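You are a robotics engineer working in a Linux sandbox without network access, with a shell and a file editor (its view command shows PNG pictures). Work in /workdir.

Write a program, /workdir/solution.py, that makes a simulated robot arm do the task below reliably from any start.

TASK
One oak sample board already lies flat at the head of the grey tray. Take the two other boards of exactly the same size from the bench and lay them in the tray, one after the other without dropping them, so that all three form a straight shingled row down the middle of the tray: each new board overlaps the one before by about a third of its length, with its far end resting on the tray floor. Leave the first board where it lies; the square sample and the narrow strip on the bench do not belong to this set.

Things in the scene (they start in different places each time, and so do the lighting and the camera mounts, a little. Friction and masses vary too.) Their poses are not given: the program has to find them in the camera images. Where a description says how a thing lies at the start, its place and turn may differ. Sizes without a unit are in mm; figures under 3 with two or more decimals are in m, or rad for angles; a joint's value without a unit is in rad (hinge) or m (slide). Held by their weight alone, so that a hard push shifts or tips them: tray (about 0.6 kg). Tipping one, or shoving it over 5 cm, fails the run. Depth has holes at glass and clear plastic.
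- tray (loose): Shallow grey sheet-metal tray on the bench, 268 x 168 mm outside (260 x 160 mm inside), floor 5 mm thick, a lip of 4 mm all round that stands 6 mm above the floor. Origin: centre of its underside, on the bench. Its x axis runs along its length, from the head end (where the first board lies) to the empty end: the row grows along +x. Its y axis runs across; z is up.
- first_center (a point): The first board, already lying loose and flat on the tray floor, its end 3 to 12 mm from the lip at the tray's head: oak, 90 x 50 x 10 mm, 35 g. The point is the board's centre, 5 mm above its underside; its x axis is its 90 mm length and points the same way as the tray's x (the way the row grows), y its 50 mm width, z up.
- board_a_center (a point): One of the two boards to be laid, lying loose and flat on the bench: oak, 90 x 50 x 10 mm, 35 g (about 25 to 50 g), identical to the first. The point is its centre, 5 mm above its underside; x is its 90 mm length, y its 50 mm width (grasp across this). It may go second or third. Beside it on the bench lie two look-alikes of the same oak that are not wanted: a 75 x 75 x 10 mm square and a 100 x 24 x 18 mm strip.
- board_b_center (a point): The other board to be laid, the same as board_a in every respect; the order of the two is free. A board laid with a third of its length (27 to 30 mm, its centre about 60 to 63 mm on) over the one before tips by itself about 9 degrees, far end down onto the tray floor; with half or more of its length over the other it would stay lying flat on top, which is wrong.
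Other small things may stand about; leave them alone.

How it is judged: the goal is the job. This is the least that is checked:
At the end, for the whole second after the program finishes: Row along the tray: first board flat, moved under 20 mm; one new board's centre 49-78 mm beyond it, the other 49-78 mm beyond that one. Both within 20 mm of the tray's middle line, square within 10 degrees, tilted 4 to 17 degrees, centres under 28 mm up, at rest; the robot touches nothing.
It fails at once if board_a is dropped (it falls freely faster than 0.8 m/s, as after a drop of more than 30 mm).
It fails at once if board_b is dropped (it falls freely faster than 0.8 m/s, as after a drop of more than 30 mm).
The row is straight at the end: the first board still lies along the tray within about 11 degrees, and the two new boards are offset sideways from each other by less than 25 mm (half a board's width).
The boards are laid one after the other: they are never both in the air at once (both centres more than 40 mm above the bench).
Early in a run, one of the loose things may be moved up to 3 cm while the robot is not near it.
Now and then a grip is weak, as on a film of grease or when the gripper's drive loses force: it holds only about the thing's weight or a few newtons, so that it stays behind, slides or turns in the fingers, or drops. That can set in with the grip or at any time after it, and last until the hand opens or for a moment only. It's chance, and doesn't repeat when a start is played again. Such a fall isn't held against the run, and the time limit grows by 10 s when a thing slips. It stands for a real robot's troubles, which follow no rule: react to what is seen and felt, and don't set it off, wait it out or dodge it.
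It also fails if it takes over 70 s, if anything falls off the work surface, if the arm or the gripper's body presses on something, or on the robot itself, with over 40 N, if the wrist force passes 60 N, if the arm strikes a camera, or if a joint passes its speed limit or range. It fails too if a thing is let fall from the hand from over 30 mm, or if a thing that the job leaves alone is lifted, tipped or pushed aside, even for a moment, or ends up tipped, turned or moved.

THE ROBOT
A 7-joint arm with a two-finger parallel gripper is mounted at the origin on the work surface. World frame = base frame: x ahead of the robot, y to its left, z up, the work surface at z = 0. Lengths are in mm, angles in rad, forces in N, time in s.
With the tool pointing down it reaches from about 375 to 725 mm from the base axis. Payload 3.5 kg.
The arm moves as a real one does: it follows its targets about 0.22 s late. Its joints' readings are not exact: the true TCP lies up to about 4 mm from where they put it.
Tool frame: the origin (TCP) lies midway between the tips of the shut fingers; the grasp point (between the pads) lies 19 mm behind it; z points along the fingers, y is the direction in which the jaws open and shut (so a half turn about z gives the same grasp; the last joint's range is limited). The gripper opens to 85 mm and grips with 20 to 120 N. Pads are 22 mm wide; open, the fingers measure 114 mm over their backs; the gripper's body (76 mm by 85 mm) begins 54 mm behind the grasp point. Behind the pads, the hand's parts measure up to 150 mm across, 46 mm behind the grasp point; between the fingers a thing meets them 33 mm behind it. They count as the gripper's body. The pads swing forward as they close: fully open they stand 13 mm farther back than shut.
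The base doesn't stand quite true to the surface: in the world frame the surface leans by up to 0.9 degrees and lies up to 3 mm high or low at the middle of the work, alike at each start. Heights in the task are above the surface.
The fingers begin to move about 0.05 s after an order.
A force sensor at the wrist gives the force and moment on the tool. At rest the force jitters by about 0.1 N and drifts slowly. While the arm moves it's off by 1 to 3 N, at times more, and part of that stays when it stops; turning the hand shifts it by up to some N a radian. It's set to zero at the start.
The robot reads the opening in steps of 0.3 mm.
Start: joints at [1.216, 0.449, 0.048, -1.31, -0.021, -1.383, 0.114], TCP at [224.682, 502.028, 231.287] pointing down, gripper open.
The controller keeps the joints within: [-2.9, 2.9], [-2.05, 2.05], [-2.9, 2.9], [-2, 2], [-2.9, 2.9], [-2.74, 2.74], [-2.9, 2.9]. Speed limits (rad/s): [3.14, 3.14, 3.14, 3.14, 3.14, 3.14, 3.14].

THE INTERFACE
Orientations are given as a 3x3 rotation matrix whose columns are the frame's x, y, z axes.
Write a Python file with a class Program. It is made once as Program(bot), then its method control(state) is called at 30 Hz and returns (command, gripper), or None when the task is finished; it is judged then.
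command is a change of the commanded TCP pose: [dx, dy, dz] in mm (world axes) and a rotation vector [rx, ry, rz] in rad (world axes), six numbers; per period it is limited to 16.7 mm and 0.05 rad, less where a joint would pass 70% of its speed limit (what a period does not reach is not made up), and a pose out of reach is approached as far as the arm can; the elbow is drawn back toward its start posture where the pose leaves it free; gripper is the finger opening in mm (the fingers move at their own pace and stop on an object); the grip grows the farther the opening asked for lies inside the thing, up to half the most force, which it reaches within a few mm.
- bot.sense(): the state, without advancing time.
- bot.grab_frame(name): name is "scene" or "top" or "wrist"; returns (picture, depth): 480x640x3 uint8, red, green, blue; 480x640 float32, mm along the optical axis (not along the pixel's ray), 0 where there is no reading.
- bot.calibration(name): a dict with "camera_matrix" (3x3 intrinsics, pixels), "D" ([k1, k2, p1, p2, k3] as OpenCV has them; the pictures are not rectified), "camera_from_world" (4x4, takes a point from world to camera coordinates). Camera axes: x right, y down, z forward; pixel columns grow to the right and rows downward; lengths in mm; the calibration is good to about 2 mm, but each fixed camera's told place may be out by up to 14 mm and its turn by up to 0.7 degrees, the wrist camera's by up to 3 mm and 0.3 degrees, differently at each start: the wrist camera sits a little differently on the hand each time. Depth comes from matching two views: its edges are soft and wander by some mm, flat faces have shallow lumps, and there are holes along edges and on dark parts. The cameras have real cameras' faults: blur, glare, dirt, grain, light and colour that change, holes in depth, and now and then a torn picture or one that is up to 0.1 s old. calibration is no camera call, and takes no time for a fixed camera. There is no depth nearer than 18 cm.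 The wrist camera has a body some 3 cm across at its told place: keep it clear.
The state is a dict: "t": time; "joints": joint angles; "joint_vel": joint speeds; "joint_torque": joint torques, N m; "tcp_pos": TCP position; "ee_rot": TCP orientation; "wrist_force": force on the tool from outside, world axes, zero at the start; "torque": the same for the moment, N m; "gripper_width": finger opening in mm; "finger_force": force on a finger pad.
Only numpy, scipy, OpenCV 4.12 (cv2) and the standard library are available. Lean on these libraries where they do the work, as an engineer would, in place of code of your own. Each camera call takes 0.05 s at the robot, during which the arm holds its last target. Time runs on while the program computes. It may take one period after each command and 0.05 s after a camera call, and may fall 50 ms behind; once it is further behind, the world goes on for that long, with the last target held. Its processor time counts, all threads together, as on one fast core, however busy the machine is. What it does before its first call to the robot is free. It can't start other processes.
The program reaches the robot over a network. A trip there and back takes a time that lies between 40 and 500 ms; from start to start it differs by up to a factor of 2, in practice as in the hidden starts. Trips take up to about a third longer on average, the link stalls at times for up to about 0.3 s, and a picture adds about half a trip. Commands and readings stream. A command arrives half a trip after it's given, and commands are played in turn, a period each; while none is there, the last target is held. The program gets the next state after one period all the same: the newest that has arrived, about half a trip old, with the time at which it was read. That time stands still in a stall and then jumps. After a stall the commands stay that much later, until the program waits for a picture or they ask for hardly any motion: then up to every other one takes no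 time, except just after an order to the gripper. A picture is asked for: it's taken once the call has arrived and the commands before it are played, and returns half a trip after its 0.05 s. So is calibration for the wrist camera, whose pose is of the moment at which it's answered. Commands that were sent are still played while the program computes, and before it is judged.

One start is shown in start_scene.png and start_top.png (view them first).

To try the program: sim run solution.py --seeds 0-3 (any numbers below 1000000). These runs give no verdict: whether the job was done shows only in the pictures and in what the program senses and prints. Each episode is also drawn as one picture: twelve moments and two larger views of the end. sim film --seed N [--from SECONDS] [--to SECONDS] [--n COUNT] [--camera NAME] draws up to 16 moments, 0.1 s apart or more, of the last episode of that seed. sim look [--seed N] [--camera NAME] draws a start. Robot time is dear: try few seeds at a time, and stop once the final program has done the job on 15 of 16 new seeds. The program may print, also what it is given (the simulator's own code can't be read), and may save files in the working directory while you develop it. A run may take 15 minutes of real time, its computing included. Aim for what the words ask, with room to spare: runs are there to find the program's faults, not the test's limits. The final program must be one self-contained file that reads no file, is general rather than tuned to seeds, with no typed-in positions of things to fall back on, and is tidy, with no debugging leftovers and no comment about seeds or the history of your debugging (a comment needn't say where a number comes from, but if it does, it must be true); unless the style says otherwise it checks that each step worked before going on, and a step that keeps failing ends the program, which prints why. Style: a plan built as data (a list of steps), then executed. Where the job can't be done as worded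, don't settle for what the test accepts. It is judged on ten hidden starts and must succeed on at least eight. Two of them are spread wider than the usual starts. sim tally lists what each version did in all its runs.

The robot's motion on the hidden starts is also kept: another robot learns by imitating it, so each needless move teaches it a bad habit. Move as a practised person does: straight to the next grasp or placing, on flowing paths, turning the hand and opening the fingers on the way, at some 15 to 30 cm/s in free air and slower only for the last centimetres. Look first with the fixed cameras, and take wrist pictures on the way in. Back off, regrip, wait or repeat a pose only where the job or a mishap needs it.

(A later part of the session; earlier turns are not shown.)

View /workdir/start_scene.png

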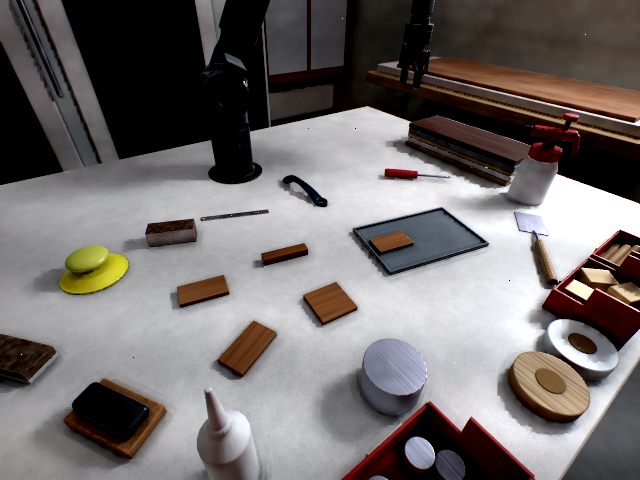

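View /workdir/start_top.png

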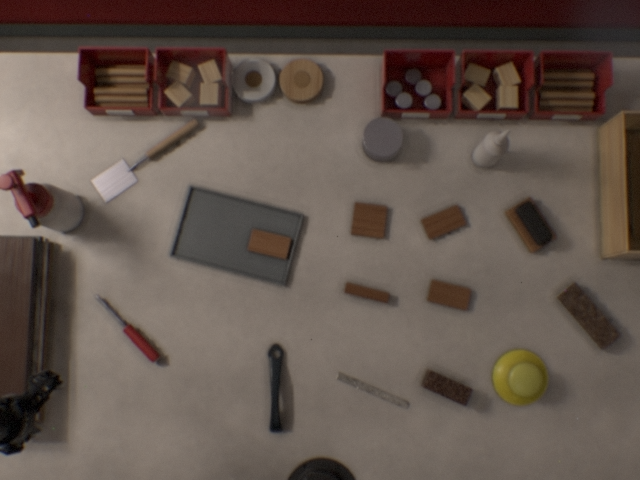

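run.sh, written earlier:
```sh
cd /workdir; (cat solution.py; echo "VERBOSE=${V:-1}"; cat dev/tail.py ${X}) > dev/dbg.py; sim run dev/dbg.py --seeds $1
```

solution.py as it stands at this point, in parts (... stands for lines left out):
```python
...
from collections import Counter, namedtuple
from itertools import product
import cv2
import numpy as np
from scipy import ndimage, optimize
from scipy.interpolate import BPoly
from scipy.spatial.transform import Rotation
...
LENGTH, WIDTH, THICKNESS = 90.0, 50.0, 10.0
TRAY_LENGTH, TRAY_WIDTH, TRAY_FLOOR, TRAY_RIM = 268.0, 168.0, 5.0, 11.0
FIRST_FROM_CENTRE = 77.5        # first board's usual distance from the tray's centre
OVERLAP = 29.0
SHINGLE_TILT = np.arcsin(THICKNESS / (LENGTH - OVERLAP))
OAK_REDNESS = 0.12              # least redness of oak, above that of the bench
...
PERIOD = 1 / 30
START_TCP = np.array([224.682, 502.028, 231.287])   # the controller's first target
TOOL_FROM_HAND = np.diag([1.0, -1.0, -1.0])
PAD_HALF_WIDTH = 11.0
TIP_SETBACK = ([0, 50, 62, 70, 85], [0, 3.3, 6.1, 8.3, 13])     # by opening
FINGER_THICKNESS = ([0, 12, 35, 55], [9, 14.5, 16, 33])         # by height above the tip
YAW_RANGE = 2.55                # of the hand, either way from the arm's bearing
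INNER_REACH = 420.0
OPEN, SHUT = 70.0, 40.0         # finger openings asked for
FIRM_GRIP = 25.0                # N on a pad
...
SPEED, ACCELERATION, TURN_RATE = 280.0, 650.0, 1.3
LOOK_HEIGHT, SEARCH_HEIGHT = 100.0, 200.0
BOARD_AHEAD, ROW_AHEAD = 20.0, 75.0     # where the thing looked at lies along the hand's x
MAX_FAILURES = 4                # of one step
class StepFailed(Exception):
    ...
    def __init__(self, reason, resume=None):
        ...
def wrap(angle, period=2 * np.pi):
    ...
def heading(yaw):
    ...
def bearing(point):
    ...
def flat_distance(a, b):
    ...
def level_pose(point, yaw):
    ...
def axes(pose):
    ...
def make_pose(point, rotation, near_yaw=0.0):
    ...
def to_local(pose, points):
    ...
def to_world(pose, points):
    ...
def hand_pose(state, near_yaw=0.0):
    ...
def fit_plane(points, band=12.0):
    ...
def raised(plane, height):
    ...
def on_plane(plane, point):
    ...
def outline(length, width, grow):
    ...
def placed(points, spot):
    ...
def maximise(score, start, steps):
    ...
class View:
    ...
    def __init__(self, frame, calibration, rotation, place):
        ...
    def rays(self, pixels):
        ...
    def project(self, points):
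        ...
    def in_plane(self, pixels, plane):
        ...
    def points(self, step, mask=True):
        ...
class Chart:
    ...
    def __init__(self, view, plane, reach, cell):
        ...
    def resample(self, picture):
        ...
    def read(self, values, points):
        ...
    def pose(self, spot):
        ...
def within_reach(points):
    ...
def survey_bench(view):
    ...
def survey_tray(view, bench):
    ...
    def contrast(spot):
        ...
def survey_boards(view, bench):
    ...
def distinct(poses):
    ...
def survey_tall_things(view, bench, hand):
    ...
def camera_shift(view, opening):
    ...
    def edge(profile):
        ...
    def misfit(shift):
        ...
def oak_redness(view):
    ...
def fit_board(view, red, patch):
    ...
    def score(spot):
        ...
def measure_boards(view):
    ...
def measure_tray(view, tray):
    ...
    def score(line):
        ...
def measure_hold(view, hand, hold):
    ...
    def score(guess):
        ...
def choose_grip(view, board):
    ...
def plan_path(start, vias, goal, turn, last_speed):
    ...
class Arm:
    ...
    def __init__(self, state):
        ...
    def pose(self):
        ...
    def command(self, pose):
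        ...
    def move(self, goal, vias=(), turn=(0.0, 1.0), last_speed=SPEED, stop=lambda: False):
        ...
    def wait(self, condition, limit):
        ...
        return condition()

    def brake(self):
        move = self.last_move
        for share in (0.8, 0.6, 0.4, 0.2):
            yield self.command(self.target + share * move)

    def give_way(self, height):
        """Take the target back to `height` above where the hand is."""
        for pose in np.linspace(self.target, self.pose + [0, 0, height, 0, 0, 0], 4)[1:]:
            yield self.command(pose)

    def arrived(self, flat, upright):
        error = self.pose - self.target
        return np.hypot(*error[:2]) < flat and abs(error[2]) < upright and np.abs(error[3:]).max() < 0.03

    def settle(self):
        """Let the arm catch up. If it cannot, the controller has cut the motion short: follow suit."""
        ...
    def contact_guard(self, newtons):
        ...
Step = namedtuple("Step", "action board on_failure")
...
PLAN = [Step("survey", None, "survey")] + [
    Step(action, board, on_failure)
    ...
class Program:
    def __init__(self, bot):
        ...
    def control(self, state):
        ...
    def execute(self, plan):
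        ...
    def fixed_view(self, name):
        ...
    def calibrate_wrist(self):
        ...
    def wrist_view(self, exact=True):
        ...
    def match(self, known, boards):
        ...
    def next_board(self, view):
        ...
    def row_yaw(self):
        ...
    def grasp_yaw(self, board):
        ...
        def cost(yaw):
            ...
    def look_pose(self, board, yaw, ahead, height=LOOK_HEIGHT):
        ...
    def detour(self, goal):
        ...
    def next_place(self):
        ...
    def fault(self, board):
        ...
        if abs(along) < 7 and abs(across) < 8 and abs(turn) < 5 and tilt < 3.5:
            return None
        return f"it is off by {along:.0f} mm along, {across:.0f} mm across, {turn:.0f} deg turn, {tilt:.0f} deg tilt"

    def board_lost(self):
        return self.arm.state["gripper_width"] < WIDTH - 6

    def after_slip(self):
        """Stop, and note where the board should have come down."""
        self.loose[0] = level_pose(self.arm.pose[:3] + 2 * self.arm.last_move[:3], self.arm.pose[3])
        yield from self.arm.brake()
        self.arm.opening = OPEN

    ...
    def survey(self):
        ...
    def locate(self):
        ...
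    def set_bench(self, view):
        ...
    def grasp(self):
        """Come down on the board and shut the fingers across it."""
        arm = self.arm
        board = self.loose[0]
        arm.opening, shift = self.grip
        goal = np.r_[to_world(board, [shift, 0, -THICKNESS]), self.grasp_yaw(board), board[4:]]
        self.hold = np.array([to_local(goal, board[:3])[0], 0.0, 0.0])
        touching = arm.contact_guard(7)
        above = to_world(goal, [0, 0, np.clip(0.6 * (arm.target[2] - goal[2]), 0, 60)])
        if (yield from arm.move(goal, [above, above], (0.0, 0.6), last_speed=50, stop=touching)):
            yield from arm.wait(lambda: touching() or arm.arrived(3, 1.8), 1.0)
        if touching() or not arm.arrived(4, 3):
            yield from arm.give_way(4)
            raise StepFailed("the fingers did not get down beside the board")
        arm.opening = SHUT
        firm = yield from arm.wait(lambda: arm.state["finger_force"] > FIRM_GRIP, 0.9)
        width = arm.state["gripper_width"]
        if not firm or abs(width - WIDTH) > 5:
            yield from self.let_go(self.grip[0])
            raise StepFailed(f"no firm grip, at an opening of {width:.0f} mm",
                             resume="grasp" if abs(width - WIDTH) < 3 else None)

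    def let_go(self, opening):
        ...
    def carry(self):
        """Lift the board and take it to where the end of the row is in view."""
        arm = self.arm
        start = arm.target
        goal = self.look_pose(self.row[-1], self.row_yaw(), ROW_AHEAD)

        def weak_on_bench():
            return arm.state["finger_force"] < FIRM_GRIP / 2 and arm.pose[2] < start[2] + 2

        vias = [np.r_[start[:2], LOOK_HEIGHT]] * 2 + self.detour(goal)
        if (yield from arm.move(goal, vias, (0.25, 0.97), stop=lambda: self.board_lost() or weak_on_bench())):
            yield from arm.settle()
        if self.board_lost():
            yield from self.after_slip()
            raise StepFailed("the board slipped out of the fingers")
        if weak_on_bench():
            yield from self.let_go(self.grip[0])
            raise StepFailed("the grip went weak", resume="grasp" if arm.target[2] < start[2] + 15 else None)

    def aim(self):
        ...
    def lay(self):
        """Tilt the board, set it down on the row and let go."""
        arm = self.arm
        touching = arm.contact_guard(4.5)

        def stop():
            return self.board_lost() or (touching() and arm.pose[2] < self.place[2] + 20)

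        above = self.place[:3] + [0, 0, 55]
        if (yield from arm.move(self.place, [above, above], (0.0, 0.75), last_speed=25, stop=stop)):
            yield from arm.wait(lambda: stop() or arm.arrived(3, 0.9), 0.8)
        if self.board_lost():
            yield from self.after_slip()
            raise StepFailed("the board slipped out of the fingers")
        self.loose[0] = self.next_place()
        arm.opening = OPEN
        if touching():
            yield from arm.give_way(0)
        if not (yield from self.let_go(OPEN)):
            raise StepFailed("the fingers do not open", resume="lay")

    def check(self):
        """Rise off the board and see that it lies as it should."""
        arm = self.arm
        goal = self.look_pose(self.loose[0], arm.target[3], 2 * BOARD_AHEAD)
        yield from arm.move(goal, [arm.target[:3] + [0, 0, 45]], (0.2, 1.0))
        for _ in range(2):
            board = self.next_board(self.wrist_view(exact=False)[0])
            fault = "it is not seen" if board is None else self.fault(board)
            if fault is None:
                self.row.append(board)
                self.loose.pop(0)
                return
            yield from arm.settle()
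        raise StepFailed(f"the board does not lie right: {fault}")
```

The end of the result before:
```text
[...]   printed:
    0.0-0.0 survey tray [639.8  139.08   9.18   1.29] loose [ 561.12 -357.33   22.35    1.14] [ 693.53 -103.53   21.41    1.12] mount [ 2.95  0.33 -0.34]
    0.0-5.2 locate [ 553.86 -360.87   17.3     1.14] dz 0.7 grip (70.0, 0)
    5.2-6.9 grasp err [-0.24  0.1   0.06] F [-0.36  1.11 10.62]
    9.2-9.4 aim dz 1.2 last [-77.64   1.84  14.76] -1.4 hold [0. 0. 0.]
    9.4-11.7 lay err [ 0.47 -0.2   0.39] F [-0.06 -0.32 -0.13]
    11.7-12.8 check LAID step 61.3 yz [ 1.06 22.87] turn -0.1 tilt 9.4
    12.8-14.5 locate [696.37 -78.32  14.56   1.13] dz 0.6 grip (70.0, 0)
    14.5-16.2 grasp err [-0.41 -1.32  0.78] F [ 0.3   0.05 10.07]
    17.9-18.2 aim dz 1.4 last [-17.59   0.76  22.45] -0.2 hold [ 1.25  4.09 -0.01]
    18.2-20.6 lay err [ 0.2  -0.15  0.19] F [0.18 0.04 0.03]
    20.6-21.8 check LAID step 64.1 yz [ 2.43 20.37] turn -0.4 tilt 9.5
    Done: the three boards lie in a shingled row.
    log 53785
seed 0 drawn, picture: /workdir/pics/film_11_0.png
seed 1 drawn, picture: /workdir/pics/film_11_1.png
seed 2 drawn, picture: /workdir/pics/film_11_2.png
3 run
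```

```bash
cd /workdir; cat > dev/tr.py <<'E'
import pickle,sys,numpy as np
np.set_printoptions(suppress=True,precision=1,linewidth=170)
d=pickle.load(open('dev/logs/%s.pkl'%sys.argv[1],'rb'));a,b=float(sys.argv[2]),float(sys.argv[3]);k=int(sys.argv[4]) if len(sys.argv)>4 else 1
L=d['log'];pi={f['i']:f for f in d['frames']}
for i,(tag,st,p,g) in enumerate(L):
    if a<=st['t']<=b:
        if i in pi:print('PIC',pi[i]['a']['t'],pi[i]['b']['t'],pi[i]['a']['tcp_pos'],pi[i]['b']['tcp_pos'])
        q=L[max(i-2,0)][1];v=np.linalg.norm(st['tcp_pos']-q['tcp_pos'])/max(st['t']-q['t'],.01)
        if i%k==0:print(tag,'%.2f'%st['t'],p[:3],st['tcp_pos']-p[:3],'v%.0f'%v,st['wrist_force'],g,'%.1f %.1f'%(st['gripper_width'],st['finger_force']))
E
python3 dev/tr.py 69037 3.9 12 2
```

View /workdir/pics/film_11_0.png

```text
locate 3.92 [ 431.5 -288.7  100.9] [-16.5  60.8  11.8] v268 [ 0.3  0.1 -1.3] 70.0 69.9 0.0
locate 3.98 [ 432.4 -292.3  100.3] [-12.9  48.3   9.8] v257 [-0.5 -0.3  0.8] 70.0 69.9 0.0
locate 4.06 [ 432.8 -293.7  100. ] [-9.6 34.6  7.4] v210 [ 0.3 -0.8  1. ] 70.0 69.9 0.0
locate 4.12 [ 432.9 -294.   100. ] [-7.4 24.9  5.6] v176 [ 0.7 -1.3 -0. ] 70.0 69.9 0.0
locate 4.19 [ 432.9 -294.   100. ] [-5.2 14.8  3.9] v140 [ 0.6 -1.3 -0.1] 70.0 69.9 0.0
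locate 4.25 [ 432.9 -294.   100. ] [-3.9  9.2  2.9] v100 [ 0.3 -1.1  0.4] 70.0 69.9 0.0
locate 4.33 [ 432.9 -294.   100. ] [-2.4  4.8  1.9] v63 [-0.4 -0.2 -0.4] 70.0 69.9 0.0
PIC 4.35 4.525 [ 430.8 -290.1  101.6] [ 432.4 -293.   100.5]
grasp 4.62 [ 432.9 -293.8   99.5] [-0.3  0.3  0.7] v17 [-0.2 -0.1 -0.1] 70.0 69.9 0.0
grasp 4.70 [ 433.3 -292.9   97.6] [-0.5 -0.7  2.5] v3 [-0.2  0.2  0.1] 70.0 69.9 0.0
grasp 4.77 [ 434.1 -291.1   93.2] [-1.2 -2.6  6.7] v2 [-0.3 -0.1 -0.1] 70.0 69.9 0.0
grasp 4.83 [ 435.3 -288.3   86.1] [-2.3 -5.4 13.6] v3 [-0.2  0.1 -0.2] 70.0 69.9 0.0
grasp 4.89 [ 436.8 -284.8   76.3] [-3.3 -8.8 23.2] v9 [-0.2  0.2  0.3] 70.0 69.9 0.0
grasp 4.96 [ 438.2 -281.5   63.5] [ -3.7 -11.7  34.6] v26 [-0.  -0.1  0.6] 70.0 69.9 0.0
grasp 5.03 [ 439.1 -279.4   49.1] [ -4.1 -12.3  44.7] v61 [ 0.4 -0.1  0.1] 70.0 69.9 0.0
grasp 5.09 [ 439.4 -278.7   35.6] [ -4.2 -11.7  53. ] v92 [-0.7 -0.1 -0.4] 70.0 69.9 0.0
grasp 5.16 [ 439.5 -278.6   24.8] [-3.3 -9.2 55.8] v128 [-1.4 -0.8 -1.2] 70.0 69.9 0.0
grasp 5.23 [ 439.5 -278.6   16.8] [-1.9 -6.2 52.5] v156 [ 0.5 -0.8  0.1] 70.0 69.9 0.0
grasp 5.30 [ 439.4 -278.6   11.5] [-0.9 -3.9 46.3] v177 [ 0.8 -0.3 -0.6] 70.0 69.9 0.0
grasp 5.36 [ 439.4 -278.7    7.8] [-0.2 -2.3 39.6] v179 [-0.   0.4  0.3] 70.0 69.9 0.0
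grasp 5.43 [ 439.4 -278.7    5.6] [ 0.3 -0.7 29.7] v164 [-0.   0.1 -0.6] 70.0 69.9 0.0
grasp 5.49 [ 439.4 -278.7    4.8] [ 0.5  0.  22.5] v138 [-0.2 -0.4  0.2] 70.0 69.9 0.0
grasp 5.57 [ 439.4 -278.7    4.7] [ 0.5  0.3 14.5] v109 [-0.4 -0.4  0.1] 70.0 69.9 0.0
grasp 5.62 [ 439.4 -278.7    4.7] [0.2 0.  9.7] v81 [-0.6  0.2 -0.4] 70.0 69.9 0.0
grasp 5.69 [ 439.4 -278.7    4.7] [0.2 0.  5.9] v58 [0.1 0.  0.2] 70.0 69.9 0.0
grasp 5.76 [ 439.4 -278.7    4.7] [ 0.1 -0.   3.4] v37 [ 0.1 -0.2 -0.1] 70.0 69.9 0.0
grasp 5.83 [ 439.4 -278.7    4.7] [ 0.1 -0.   2. ] v21 [ 0.  -0.  -0.2] 70.0 69.9 0.0
grasp 5.90 [ 439.4 -278.7    4.7] [ 0.1 -0.1  1.1] v12 [ 0.1 -0.1  0.1] 40.0 69.9 0.0
grasp 5.96 [ 439.4 -278.7    4.7] [ 0.1 -0.1  0.7] v7 [ 0.2  0.2 -0.2] 40.0 69.9 0.0
grasp 6.03 [ 439.4 -278.7    4.7] [ 0.  -0.   0.3] v7 [ 0.1  0.3 -0. ] 40.0 66.5 0.0
grasp 6.09 [ 439.4 -278.7    4.7] [-0.1  0.  -0.2] v7 [ 0.2  0.3 -0.3] 40.0 57.0 0.0
carry 6.15 [ 439.4 -278.7    4.9] [-0.2  0.  -0.4] v2 [ 1.8  3.7 26.7] 40.0 48.5 45.6
carry 6.22 [ 439.4 -278.7    6.2] [-0.1 -0.  -1.5] v3 [-0.1  0.6 14.1] 40.0 47.9 62.2
carry 6.29 [ 439.4 -278.7    9.8] [-0.1 -0.  -5.1] v0 [-0.1  0.9 13.2] 40.0 47.9 62.1
carry 6.37 [ 439.4 -278.7   16.3] [ -0.2  -0.1 -11.6] v0 [-0.   0.8 12.1] 40.0 47.9 62.0
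carry 6.43 [ 439.5 -278.5   25.7] [ -0.2  -0.3 -20.9] v1 [-0.   0.6  6.8] 40.0 47.9 61.4
carry 6.50 [ 439.7 -277.6   37.9] [ -0.5  -1.2 -32.8] v5 [-0.3 -0.  -1.3] 40.0 47.9 61.7
carry 6.57 [ 440.6 -274.8   52.6] [ -1.9  -3.6 -45. ] v39 [-0.6 -0.6 -1.3] 40.0 47.9 61.7
carry 6.62 [ 442.8 -267.6   67.5] [ -5.  -10.3 -55.8] v73 [-0.7  0.2 -1. ] 40.0 47.9 61.7
carry 6.69 [ 446.5 -255.2   79.5] [ -9.2 -22.2 -60.4] v112 [ 1.4  0.4 -0.7] 40.0 47.9 61.7
carry 6.76 [ 451.2 -239.2   87.1] [-13.2 -38.3 -57.7] v155 [-0.6 -0.7 -0.5] 40.0 47.9 61.7
carry 6.83 [ 456.4 -221.9   91.6] [-17.3 -53.4 -48.6] v185 [ 0.3 -1.3 -0.2] 40.0 47.9 61.7
carry 6.89 [ 461.7 -204.3   94.3] [-20.9 -66.5 -40.2] v207 [-0.2 -1.3  1.3] 40.0 47.9 61.7
carry 6.96 [ 467.  -186.5   96.1] [-23.2 -75.6 -30.4] v223 [-0.9 -1.1  0.5] 40.0 47.9 61.7
carry 7.03 [ 472.4 -168.7   97.4] [-23.6 -80.  -20.7] v240 [ 0.4 -1.5  0.4] 40.0 47.9 61.7
carry 7.09 [ 477.7 -150.8   98.2] [-23.8 -85.6 -14.8] v255 [-0.6  0.2  1.1] 40.0 47.9 61.7
carry 7.16 [ 483.1 -132.9   98.8] [-24.1 -87.7 -10.1] v263 [0.5 1.6 2. ] 40.0 47.9 61.7
carry 7.22 [ 488.4 -115.    99.2] [-24.3 -88.8  -6.9] v268 [ 0.   0.2 -0.3] 40.0 47.9 61.7
carry 7.29 [493.8 -97.2  99.5] [-24.4 -89.4  -4.6] v273 [-1.1 -0.3 -0.9] 40.0 47.9 61.7
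carry 7.35 [499.1 -79.3  99.7] [-25.1 -91.9  -3.3] v276 [ 1.  -0.1  0.7] 40.0 47.9 61.7
carry 7.43 [504.5 -61.4  99.8] [-23.8 -87.7  -1.9] v278 [-0.5  1.  -0.3] 40.0 47.9 61.7
carry 7.50 [509.9 -43.5  99.9] [-23.9 -87.8  -1.2] v278 [-0.3  0.4  0.1] 40.0 47.9 61.7
carry 7.57 [515.2 -25.7 100. ] [-24.9 -87.7  -1.3] v277 [ 0.3  0.5 -1.4] 40.0 47.9 61.7
carry 7.63 [520.3  -8.7 100. ] [-25.5 -86.8  -0.9] v277 [-1.   0.1 -1. ] 40.0 47.9 61.7
carry 7.70 [524.8   6.4 100. ] [-24.3 -84.1   0.4] v280 [-0.4  0.7 -1.2] 40.0 47.9 61.7
carry 7.77 [528.5  18.7 100. ] [-22.5 -78.7   1. ] v279 [-0.9  0.7 -0.2] 40.0 47.9 61.7
carry 7.83 [531.4  28.3 100. ] [-20.  -70.6   1.2] v276 [ 0.2  1.1 -0.2] 40.0 47.9 61.7
carry 7.88 [533.4  35.1 100. ] [-18.2 -64.6   1.3] v268 [0.  1.2 0.8] 40.0 47.9 61.7
carry 7.96 [534.6  39.2 100. ] [-14.  -50.2   1.4] v257 [-0.1  0.7 -0.6] 40.0 47.9 61.7
carry 8.03 [535.1  40.9 100. ] [-10.  -34.6   1.4] v239 [-0.1  1.3 -1. ] 40.0 47.9 61.7
carry 8.10 [535.2  41.2 100. ] [ -7.  -23.7   1.4] v174 [0.1 0.7 0.1] 40.0 47.9 61.7
carry 8.16 [535.2  41.2 100. ] [ -4.8 -15.9   1.3] v139 [-0.7  0.5 -0.4] 40.0 47.9 61.7
carry 8.23 [535.2  41.2 100. ] [-2.8 -8.9  1.1] v98 [-0.2  0.6  0.2] 40.0 47.9 61.7
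carry 8.29 [535.2  41.2 100. ] [-1.8 -5.5  0.8] v61 [ 0.3  0.5 -0.6] 40.0 47.9 61.7
PIC 8.325 8.4917 [533.9  37.1 100.7] [534.9  39.9 100.3]
lay 8.60 [535.4  41.9  99.8] [-0.3 -1.9  0.3] v15 [-0.1  0.  -0.5] 40.0 47.9 61.7
lay 8.68 [536.1  44.1  99.3] [-0.9 -5.   0.8] v10 [-0.2 -0.1 -0.7] 40.0 47.9 61.7
lay 8.74 [537.6  49.   98. ] [ -2.3 -10.    2. ] v3 [ 0.   0.3 -0.3] 40.0 47.9 61.7
lay 8.81 [540.   56.4  96.1] [ -4.6 -16.8   3.9] v10 [-0.1 -0.1 -0.5] 40.0 47.9 61.7
lay 8.88 [543.1  66.6  93.5] [ -7.5 -25.5   6.3] v20 [-0.4 -0.1 -0.7] 40.0 47.9 61.7
lay 8.93 [547.1  79.4  90.1] [-11.  -36.6   9.2] v36 [-1.3 -0.4 -0.1] 40.0 47.9 61.7
lay 9.01 [551.9  94.7  86. ] [-14.8 -47.6  12.3] v61 [-0.3 -0.6  0.4] 40.0 47.9 61.7
lay 9.07 [557.  111.4  81.2] [-19.  -59.2  15.8] v91 [-1.  -1.1 -0. ] 40.0 47.9 61.7
lay 9.15 [562.3 128.4  75.6] [-20.8 -65.6  18.8] v138 [ 0.3 -0.5  0.1] 40.0 47.9 61.7
lay 9.21 [567.3 144.4  68.5] [-22.6 -72.   23.5] v177 [-1.4 -1.8 -1.4] 40.0 47.9 61.7
lay 9.28 [571.3 157.2  58.9] [-22.4 -72.   29.6] v209 [-0.1 -0.6  0.3] 40.0 47.9 61.7
lay 9.34 [573.6 164.8  47.6] [-20.  -65.1  36.7] v237 [ 0.4  0.  -0.4] 40.0 47.9 61.7
lay 9.42 [574.6 167.8  36.6] [-14.9 -50.6  41.8] v259 [-0.4 -0.4  1. ] 40.0 47.9 61.7
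lay 9.45 [574.8 168.6  27.9] [-11.9 -43.3  47.2] v279 [-0.3  0.   1.1] 40.0 47.9 61.7
lay 9.54 [574.9 168.7  22.1] [ -6.4 -23.7  42. ] v254 [ 0.7  0.4 -1.8] 40.0 47.9 61.7
lay 9.61 [574.9 168.8  18.7] [ -4.7 -11.1  35.8] v240 [1.5 2.2 0.7] 40.0 47.9 61.7
lay 9.68 [574.9 168.8  16.7] [-3.2 -4.9 29.5] v158 [ 0.7 -0.2  0.2] 40.0 47.9 61.7
lay 9.73 [574.9 168.8  15. ] [-2.5 -1.8 24.5] v126 [ 0.1  0.7 -1. ] 40.0 47.9 61.7
lay 9.82 [574.9 168.8  13.6] [-1.9 -0.  17.6] v104 [ 0.2  0.4 -1.4] 40.0 47.9 61.7
lay 9.88 [574.9 168.8  12.7] [-1.3  0.5 13.2] v80 [-0.6 -0.2 -1.1] 40.0 47.9 61.7
lay 9.94 [574.9 168.8  12.5] [-0.9  0.7  9.9] v60 [-0.5  0.6 -1.3] 40.0 47.9 61.7
lay 10.02 [574.9 168.8  12.5] [-0.3  0.5  6.6] v45 [-0.9  0.6 -1.4] 40.0 47.9 61.7
lay 10.07 [574.9 168.8  12.5] [0.2 0.1 4.9] v35 [-0.2  0.6 -1.1] 40.0 47.9 61.7
lay 10.14 [574.9 168.8  12.5] [ 0.9 -0.9  3.1] v30 [-0.1  0.8 -1.2] 40.0 47.9 61.7
lay 10.22 [574.9 168.8  12.5] [ 1.3 -1.2  2. ] v15 [-0.5  0.1 -0.8] 40.0 47.9 61.7
lay 10.28 [574.9 168.8  12.5] [ 1.3 -0.7  1.5] v13 [-0.4 -0.3 -0.7] 40.0 47.9 61.7
lay 10.34 [574.9 168.8  12.5] [ 1.2 -0.4  1.1] v8 [-0.2 -0.1 -0.8] 40.0 47.9 61.7
lay 10.41 [574.9 168.8  12.5] [ 1.  -0.2  0.9] v6 [-0.5  0.2 -0.6] 70.0 47.9 61.7
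lay 10.47 [574.9 168.8  12.5] [ 0.8 -0.1  0.6] v6 [-0.1  0.1 -0.6] 70.0 47.9 61.7
lay 10.54 [574.9 168.8  12.5] [ 0.6 -0.   0.4] v4 [-0.1  0.1 -0.6] 70.0 47.9 61.7
check 10.60 [574.9 168.8  12.6] [ 0.4 -0.   0.2] v2 [0.  0.2 0. ] 70.0 55.1 0.0
check 10.68 [574.9 168.8  13.7] [ 0.3  0.  -1. ] v2 [-0.   0.2 -0.1] 70.0 67.1 0.0
check 10.73 [574.8 168.6  17.1] [ 0.3  0.1 -4.4] v1 [-0.2  0.  -0.4] 70.0 69.9 0.0
check 10.82 [574.7 168.1  23.2] [  0.4   0.6 -10.5] v1 [-0.3  0.1 -0.3] 70.0 69.9 0.0
check 10.88 [574.2 166.8  32.1] [  0.9   1.9 -19.5] v0 [-0.3  0.2  0. ] 70.0 69.9 0.0
check 10.94 [573.2 163.9  43.7] [  1.7   4.7 -31. ] v2 [ 0.3  0.1 -0.4] 70.0 69.9 0.0
check 11.01 [571.6 159.1  57.1] [  2.2   9.  -43.3] v25 [-0.2 -0.2 -1.2] 70.0 69.9 0.0
check 11.07 [569.5 152.9  70.3] [  3.6  15.3 -52.1] v66 [-0.6  0.2 -2.1] 70.0 69.9 0.0
check 11.14 [567.3 146.4  81.3] [  6.1  22.3 -55.3] v119 [-0.9  0.3 -0.5] 70.0 69.9 0.0
check 11.21 [565.4 140.8  89.5] [  7.3  27.4 -53.5] v150 [-0.7  2.6 -1.6] 70.0 69.9 0.0
check 11.28 [564.  136.5  95.1] [  7.4  27.1 -47.8] v184 [-1.   0.4  0.2] 70.0 69.9 0.0
check 11.34 [563.1 133.9  98.4] [  7.2  24.5 -39.4] v194 [-0.6  0.5 -0.5] 70.0 69.9 0.0
check 11.42 [562.7 132.7  99.7] [  6.1  18.7 -28.3] v191 [-0.4 -1.3 -1.5] 70.0 69.9 0.0
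check 11.47 [562.6 132.5 100. ] [  5.3  12.3 -20.4] v182 [ 0.4 -1.  -2. ] 70.0 69.9 0.0
PIC 11.5083 11.6667 [567.3 141.3  83.7] [563.9 135.   95.2]
locate 11.75 [562.8 131.9 100. ] [ 0.4  1.8 -2.5] v78 [-0.  -0.7  0.2] 70.0 69.9 0.0
locate 11.82 [563.4 129.7 100. ] [-0.6  3.6 -1.5] v17 [-0.3 -0.2 -0.2] 70.0 69.9 0.0
locate 11.88 [564.6 124.8 100. ] [-2.   8.2 -1. ] v9 [-0.3 -0.1 -0.4] 70.0 69.9 0.0
locate 11.95 [566.5 117.2 100. ] [-3.9 15.5 -0.7] v7 [ 0.4  0.1 -0.4] 70.0 69.9 0.0
```

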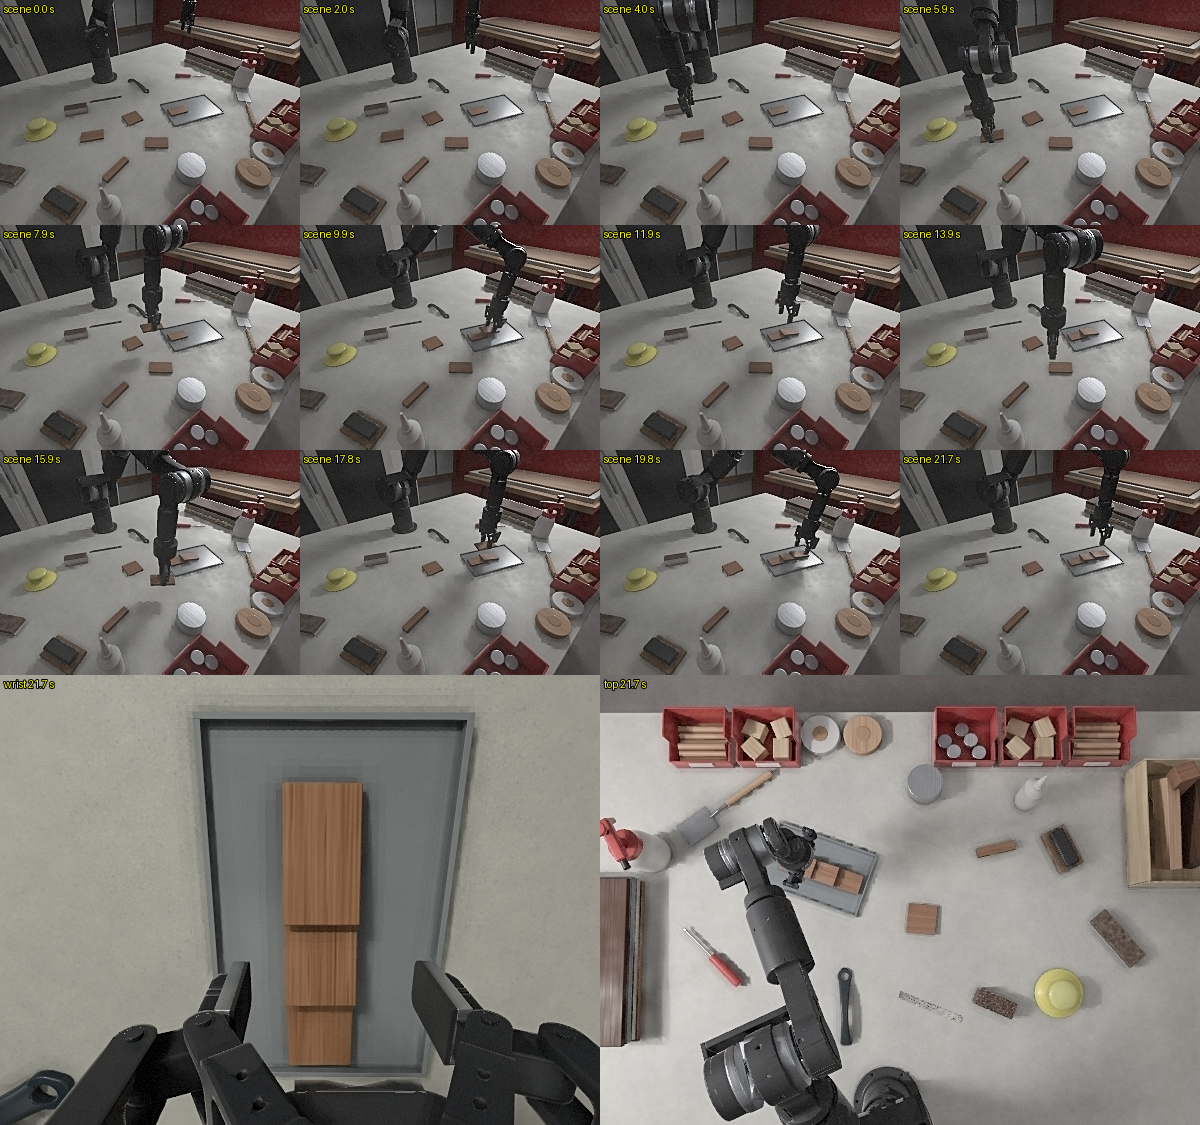

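```bash
cd /workdir; cat > dev/ed.py <<'E'
s=open('/workdir/solution.py').read()
def rep(a,b):
    global s
    assert s.count(a)==1,a
    s=s.replace(a,b)
def save(): open('/workdir/solution.py','w').write(s)
E
python3 - <<'E'
import sys;sys.path.insert(0,'dev')
from ed import *
rep('''    def give_way(self, height):
        """Take the target back to `height` above where the hand is."""
        for pose in np.linspace(self.target, self.pose + [0, 0, height, 0, 0, 0], 4)[1:]:
            yield self.command(pose)
''','''    def give_way(self, height):
        """Take the target at once to `height` above where the hand was last read to be."""
        rise = self.pose[2] + height - self.target[2]
        for pose in np.linspace(self.target, self.target + [0, 0, rise, 0, 0, 0], 2 + int(abs(rise) / 10))[1:]:
            yield self.command(pose)
''')
rep('''        """Stop, and note where the board should have come down."""
        self.loose[0] = level_pose(self.arm.pose[:3] + 2 * self.arm.last_move[:3], self.arm.pose[3])
        yield from self.arm.brake()
        self.arm.opening = OPEN
''','''        """Stop, clear of the board that has left the fingers, and note where it should have come down."""
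        arm = self.arm
        self.loose[0] = level_pose(arm.pose[:3] + 2 * arm.last_move[:3], arm.pose[3])
        arm.opening = OPEN
        yield from arm.give_way(5) if arm.target[2] < arm.pose[2] - 5 else arm.brake()
        raise StepFailed("the board slipped out of the fingers")
''')
rep('''        firm = yield from arm.wait(lambda: arm.state["finger_force"] > FIRM_GRIP, 0.9)
''','''        yield from arm.wait(lambda: arm.state["gripper_width"] < WIDTH + 2, 1.2)
        firm = yield from arm.wait(lambda: arm.state["finger_force"] > FIRM_GRIP, 0.35)
''')
rep("arm.pose[2] < start[2] + 2","arm.pose[2] < start[2] + 1.5")
rep('''            yield from self.after_slip()
            raise StepFailed("the board slipped out of the fingers")
        if weak_on_bench():
            yield from self.let_go(self.grip[0])
            raise StepFailed("the grip went weak", resume="grasp" if arm.target[2] < start[2] + 15 else None)
''','''            yield from self.after_slip()
        if weak_on_bench():
            arm.opening = self.grip[0]
            yield from arm.give_way(0)
            yield from self.let_go(self.grip[0])
            raise StepFailed("the grip went weak", resume="grasp")
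''')
rep('''        touching = arm.contact_guard(4.5)

        def stop():
            return self.board_lost() or (touching() and arm.pose[2] < self.place[2] + 20)
''','''        touching, blocked = arm.contact_guard(4), arm.contact_guard(9)

        def stop():
            return self.board_lost() or blocked() or (touching() and arm.pose[2] < self.place[2] + 6)
''')
rep('''            yield from self.after_slip()
            raise StepFailed("the board slipped out of the fingers")
        self.loose[0] = self.next_place()
''','''            yield from self.after_slip()
        if arm.pose[2] > self.place[2] + 15:
            yield from arm.give_way(5)
            raise StepFailed("the board does not get down to its place", resume="carry")
        self.loose[0] = self.next_place()
''')
rep('''                self.row.append(board)
''','''                board[2] = self.loose[0][2]     # a picture taken while rising tells the height poorly
                self.row.append(board)
''')
rep("after_slip(self)","recover_from_slip(self)")
import ed; ed.s=ed.s.replace("self.after_slip()","self.recover_from_slip()")
save()
E
sh dev/run.sh 3-8
```

```text
seed 3: ran (22.45 s, 0.49 s of it while the program computed)
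  peaks (forces smoothed over 0.04 s; joint_speed as a share of its limit): {'wrist_N': 10.53, 'joint_speed': 0.35}
  printed:
    0.0-0.0 survey tray [584.53 100.04   9.52   1.63] loose [ 547.26 -214.14   25.22    0.54] [ 587.53 -111.13   23.35    0.02] mount [ 0.39 -0.03 -1.89]
    0.0-4.3 locate [ 552.28 -204.29   13.95    0.54] dz -0.9 grip (70.0, 0)
    4.3-5.9 grasp err [-0.41 -0.14 -0.49] F [ 1.79  2.9  22.97]
    7.9-8.2 aim dz -0.8 last [-77.69  -0.05  14.81] -0.9 hold [0. 0. 0.]
    8.2-10.2 lay err [-0.58 -0.87 -0.16] F [-0.28  0.02 -0.42]
    10.2-11.3 check LAID step 62.0 yz [ 0.83 22.06] turn 0.2 tilt 9.8
    11.3-13.5 locate [ 593.21 -101.48   12.46    0.  ] dz -1.3 grip (70.0, 0)
    13.5-15.2 grasp err [-0.31 -0.04 -0.49] F [ 0.43  2.4  22.27]
    17.6-17.9 aim dz -0.7 last [-18.22   0.73  22.69] -0.1 hold [0. 0. 0.]
    17.9-19.9 lay err [-0.29 -0.63 -0.11] F [-0.23  0.17  0.05]
    19.9-21.0 check LAID step 62.2 yz [ 1.51 22.15] turn 0.7 tilt 9.6
    Done: the three boards lie in a shingled row.
    log 2832
seed 4: ran (22.73 s, 0.38 s of it while the program computed)
  peaks (forces smoothed over 0.04 s; joint_speed as a share of its limit): {'wrist_N': 14.68, 'joint_speed': 0.31}
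  printed:
    0.0-0.0 survey tray [565.61 140.82 -17.56   1.27] loose [ 509.46 -330.85   -3.      1.23] [ 616.13 -185.69   -4.53    0.09] mount [ 0.02 -0.07  1.69]
    0.0-5.0 locate [ 515.04 -317.44   14.55    1.25] dz -1.4 grip (70.0, 0)
    5.0-6.7 grasp err [-0.1  -0.13  0.24] F [ 0.21 -0.07  2.83]
    8.8-8.9 aim dz -0.9 last [-77.7   -1.11  14.86] -1.5 hold [-0.  0.  0.]
    8.9-11.0 lay err [ 0.6  -0.32  0.44] F [0.38 0.37 0.14]
    11.0-12.1 check LAID step 61.4 yz [-1.56 22.07] turn 0.1 tilt 9.2
    12.1-14.2 locate [ 631.57 -186.34   13.02    0.1 ] dz -1.9 grip (70.0, 0)
    14.2-15.8 grasp err [-0.16 -0.03  0.01] F [-0.07  1.48  2.31]
    18.0-18.3 aim dz -0.7 last [-16.3   -1.43  22.4 ] 0.4 hold [0. 0. 0.]
    18.3-20.3 lay err [ 0.26 -0.4   0.24] F [0.58 0.17 0.25]
    20.3-21.3 check LAID step 58.8 yz [ 1.1  22.15] turn -0.1 tilt 8.6
    Done: the three boards lie in a shingled row.
    log 74396
seed 5: ran (23.83 s, 0.44 s of it while the program computed)
  peaks (forces smoothed over 0.04 s; joint_speed as a share of its limit): {'wrist_N': 7.65, 'joint_speed': 0.35}
  printed:
    0.0-0.0 survey tray [594.32 213.11 -15.28   1.39] loose [ 384.48 -317.24   -0.19    2.93] [499.22   3.61  -3.28   2.77] mount [-1.43  0.63  0.8 ]
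    0.0-4.8 locate [ 411.55 -333.77   15.33    2.95] dz -0.4 grip (70.0, 0)
    4.8-6.5 grasp err [-0.47  0.19 -0.74] F [ 0.76 -0.6   0.91]
    9.3-9.6 aim dz 0.1 last [-77.69  -0.83  14.89] -2.1 hold [-0.  0.  0.]
    9.6-11.6 lay err [ 0.26 -0.44  0.25] F [ 0.1  -0.05 -0.1 ]
    11.6-12.6 check LAID step 60.6 yz [ 0.94 22.12] turn -0.1 tilt 8.6
    12.6-14.9 locate [505.74   4.37  11.99   2.79] dz -0.3 grip (70.0, 0)
    14.9-16.8 grasp err [-0.3  -0.07 -0.53] F [ 0.68 -0.87  9.66]
    19.2-19.4 aim dz 0.1 last [-16.    -0.86  22.36] -0.7 hold [-0.  0.  0.]
    19.4-21.4 lay err [ 0.31 -0.47  0.28] F [0.46 0.27 0.45]
    21.4-22.4 check LAID step 60.9 yz [ 1.14 22.21] turn 0.2 tilt 9.0
    Done: the three boards lie in a shingled row.
    log 21490
seed 6: ran (22.94 s, 0.43 s of it while the program computed)
  peaks (forces smoothed over 0.04 s; joint_speed as a share of its limit): {'wrist_N': 14.27, 'joint_speed': 0.32}
  printed:
    0.0-0.0 survey tray [463.36 100.26   7.23   1.48] loose [687.88 -32.24  20.     1.59] [ 439.1  -232.55   23.57    2.97] mount [ 0.53  0.84 -2.85]
    0.0-4.3 locate [696.87 -26.37  11.5    1.57] dz -1.9 grip (70.0, 0)
    4.3-5.9 grasp err [ 0.08 -0.42  0.62] F [-0.12  3.15 18.07]
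    7.8-7.9 aim dz -1.8 last [-77.67   1.68  14.9 ] -0.3 hold [-0.  0.  0.]
    7.9-9.9 lay err [ 0.93 -0.46 -0.56] F [-0.85  0.41 -0.04]
    9.9-11.1 check LAID step 59.2 yz [ 1.53 22.14] turn 0.1 tilt 9.4
    11.1-13.5 locate [ 445.3  -228.48   13.23    2.97] dz -1.4 grip (70.0, 0)
    13.5-15.3 grasp err [-0.62  0.11 -0.81] F [ 0.34 -1.61  1.  ]
    17.9-18.3 aim dz -1.1 last [-18.18   2.85  22.7 ] -0.3 hold [0. 0. 0.]
    18.3-20.3 lay err [ 0.21 -0.26  0.17] F [-0.67  0.31  0.14]
    20.3-21.6 check LAID step 62.7 yz [ 5.07 22.29] turn 0.2 tilt 9.9
    Done: the three boards lie in a shingled row.
    log 38312
seed 7: ran (21.11 s, 0.59 s of it while the program computed)
  peaks (forces smoothed over 0.04 s; joint_speed as a share of its limit): {'wrist_N': 19.75, 'joint_speed': 0.44}
  printed:
    0.0-0.0 survey tray [639.24 116.69  -2.35   1.38] loose [461.99 -21.68   7.08   2.32] [ 615.39 -184.31   10.59    0.91] mount [ 0.66 -0.9  -1.37]
    0.0-3.8 locate [463.45 -16.15  12.71   2.32] dz 0.4 grip (70.0, 0)
    3.8-5.5 grasp err [0.07 0.06 0.45] F [-1.2   3.34 27.8 ]
    7.2-7.4 aim dz -0.6 last [-77.72   3.86  14.83] 1.9 hold [-0.96  4.74  0.  ]
    7.4-9.5 lay err [-0.19 -0.25 -0.8 ] F [-0.22  0.2   0.2 ]
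    9.5-10.6 check LAID step 62.8 yz [ 4.52 22.21] turn 0.3 tilt 9.2
    10.6-12.9 locate [ 641.02 -172.9    14.39    0.92] dz -0.4 grip (70.0, 0)
    12.9-14.6 grasp err [ 0.08 -0.11  0.38] F [ 0.68  2.77 19.26]
    16.3-16.5 aim dz -0.1 last [-14.62   5.09  22.31] 0.3 hold [-1.23  4.14 -0.  ]
    16.5-18.6 lay err [ 0.17 -0.52  0.19] F [-0.07 -0.02 -0.12]
    18.6-19.7 check LAID step 63.1 yz [ 4.54 22.23] turn 0.2 tilt 9.1
    Done: the three boards lie in a shingled row.
    log 71991
seed 8: ran (21.61 s, 0.46 s of it while the program computed)
  peaks (forces smoothed over 0.04 s; joint_speed as a share of its limit): {'wrist_N': 18.56, 'joint_speed': 0.34}
  printed:
    0.0-0.0 survey tray [531.48 196.26   4.65   1.77] loose [ 409.15 -130.81   17.94    1.31] [ 515.42 -168.41   18.47    2.2 ] mount [ 1.32 -1.15 -1.26]
    0.0-4.2 locate [ 411.72 -122.51   12.54    1.34] dz -0.8 grip (70.0, 0)
    4.2-5.9 grasp err [0.12 0.02 0.6 ] F [ 0.05  1.4  25.19]
    7.7-7.8 aim dz -0.9 last [-77.72  -1.13  14.84] -1.0 hold [-0.  0.  0.]
    7.8-9.8 lay err [ 0.93 -1.78 -0.71] F [1.21 0.04 0.26]
    9.8-10.9 check LAID step 59.8 yz [-2.15 22.08] turn -0.3 tilt 9.8
    10.9-13.2 locate [ 534.26 -156.01   13.07    2.22] dz -1.1 grip (70.0, 0)
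    13.2-14.9 grasp err [ 0.02 -0.53  0.68] F [ 0.94  1.46 25.9 ]
    16.9-17.1 aim dz -1.0 last [-17.68  -0.61  22.63] 0.3 hold [0. 0. 0.]
    17.1-19.2 lay err [ 1.23 -1.34 -0.64] F [0.22 0.21 0.17]
    19.2-20.2 check LAID step 58.1 yz [-1.64 21.98] turn -0.2 tilt 9.1
    Done: the three boards lie in a shingled row.
    log 81684
seed 3 drawn, picture: /workdir/pics/film_17_3.png
seed 4 drawn, picture: /workdir/pics/film_17_4.png
seed 5 drawn, picture: /workdir/pics/film_17_5.png
seed 6 drawn, picture: /workdir/pics/film_17_6.png
seed 7 drawn, picture: /workdir/pics/film_17_7.png
seed 8 drawn, picture: /workdir/pics/film_17_8.png
6 run
```

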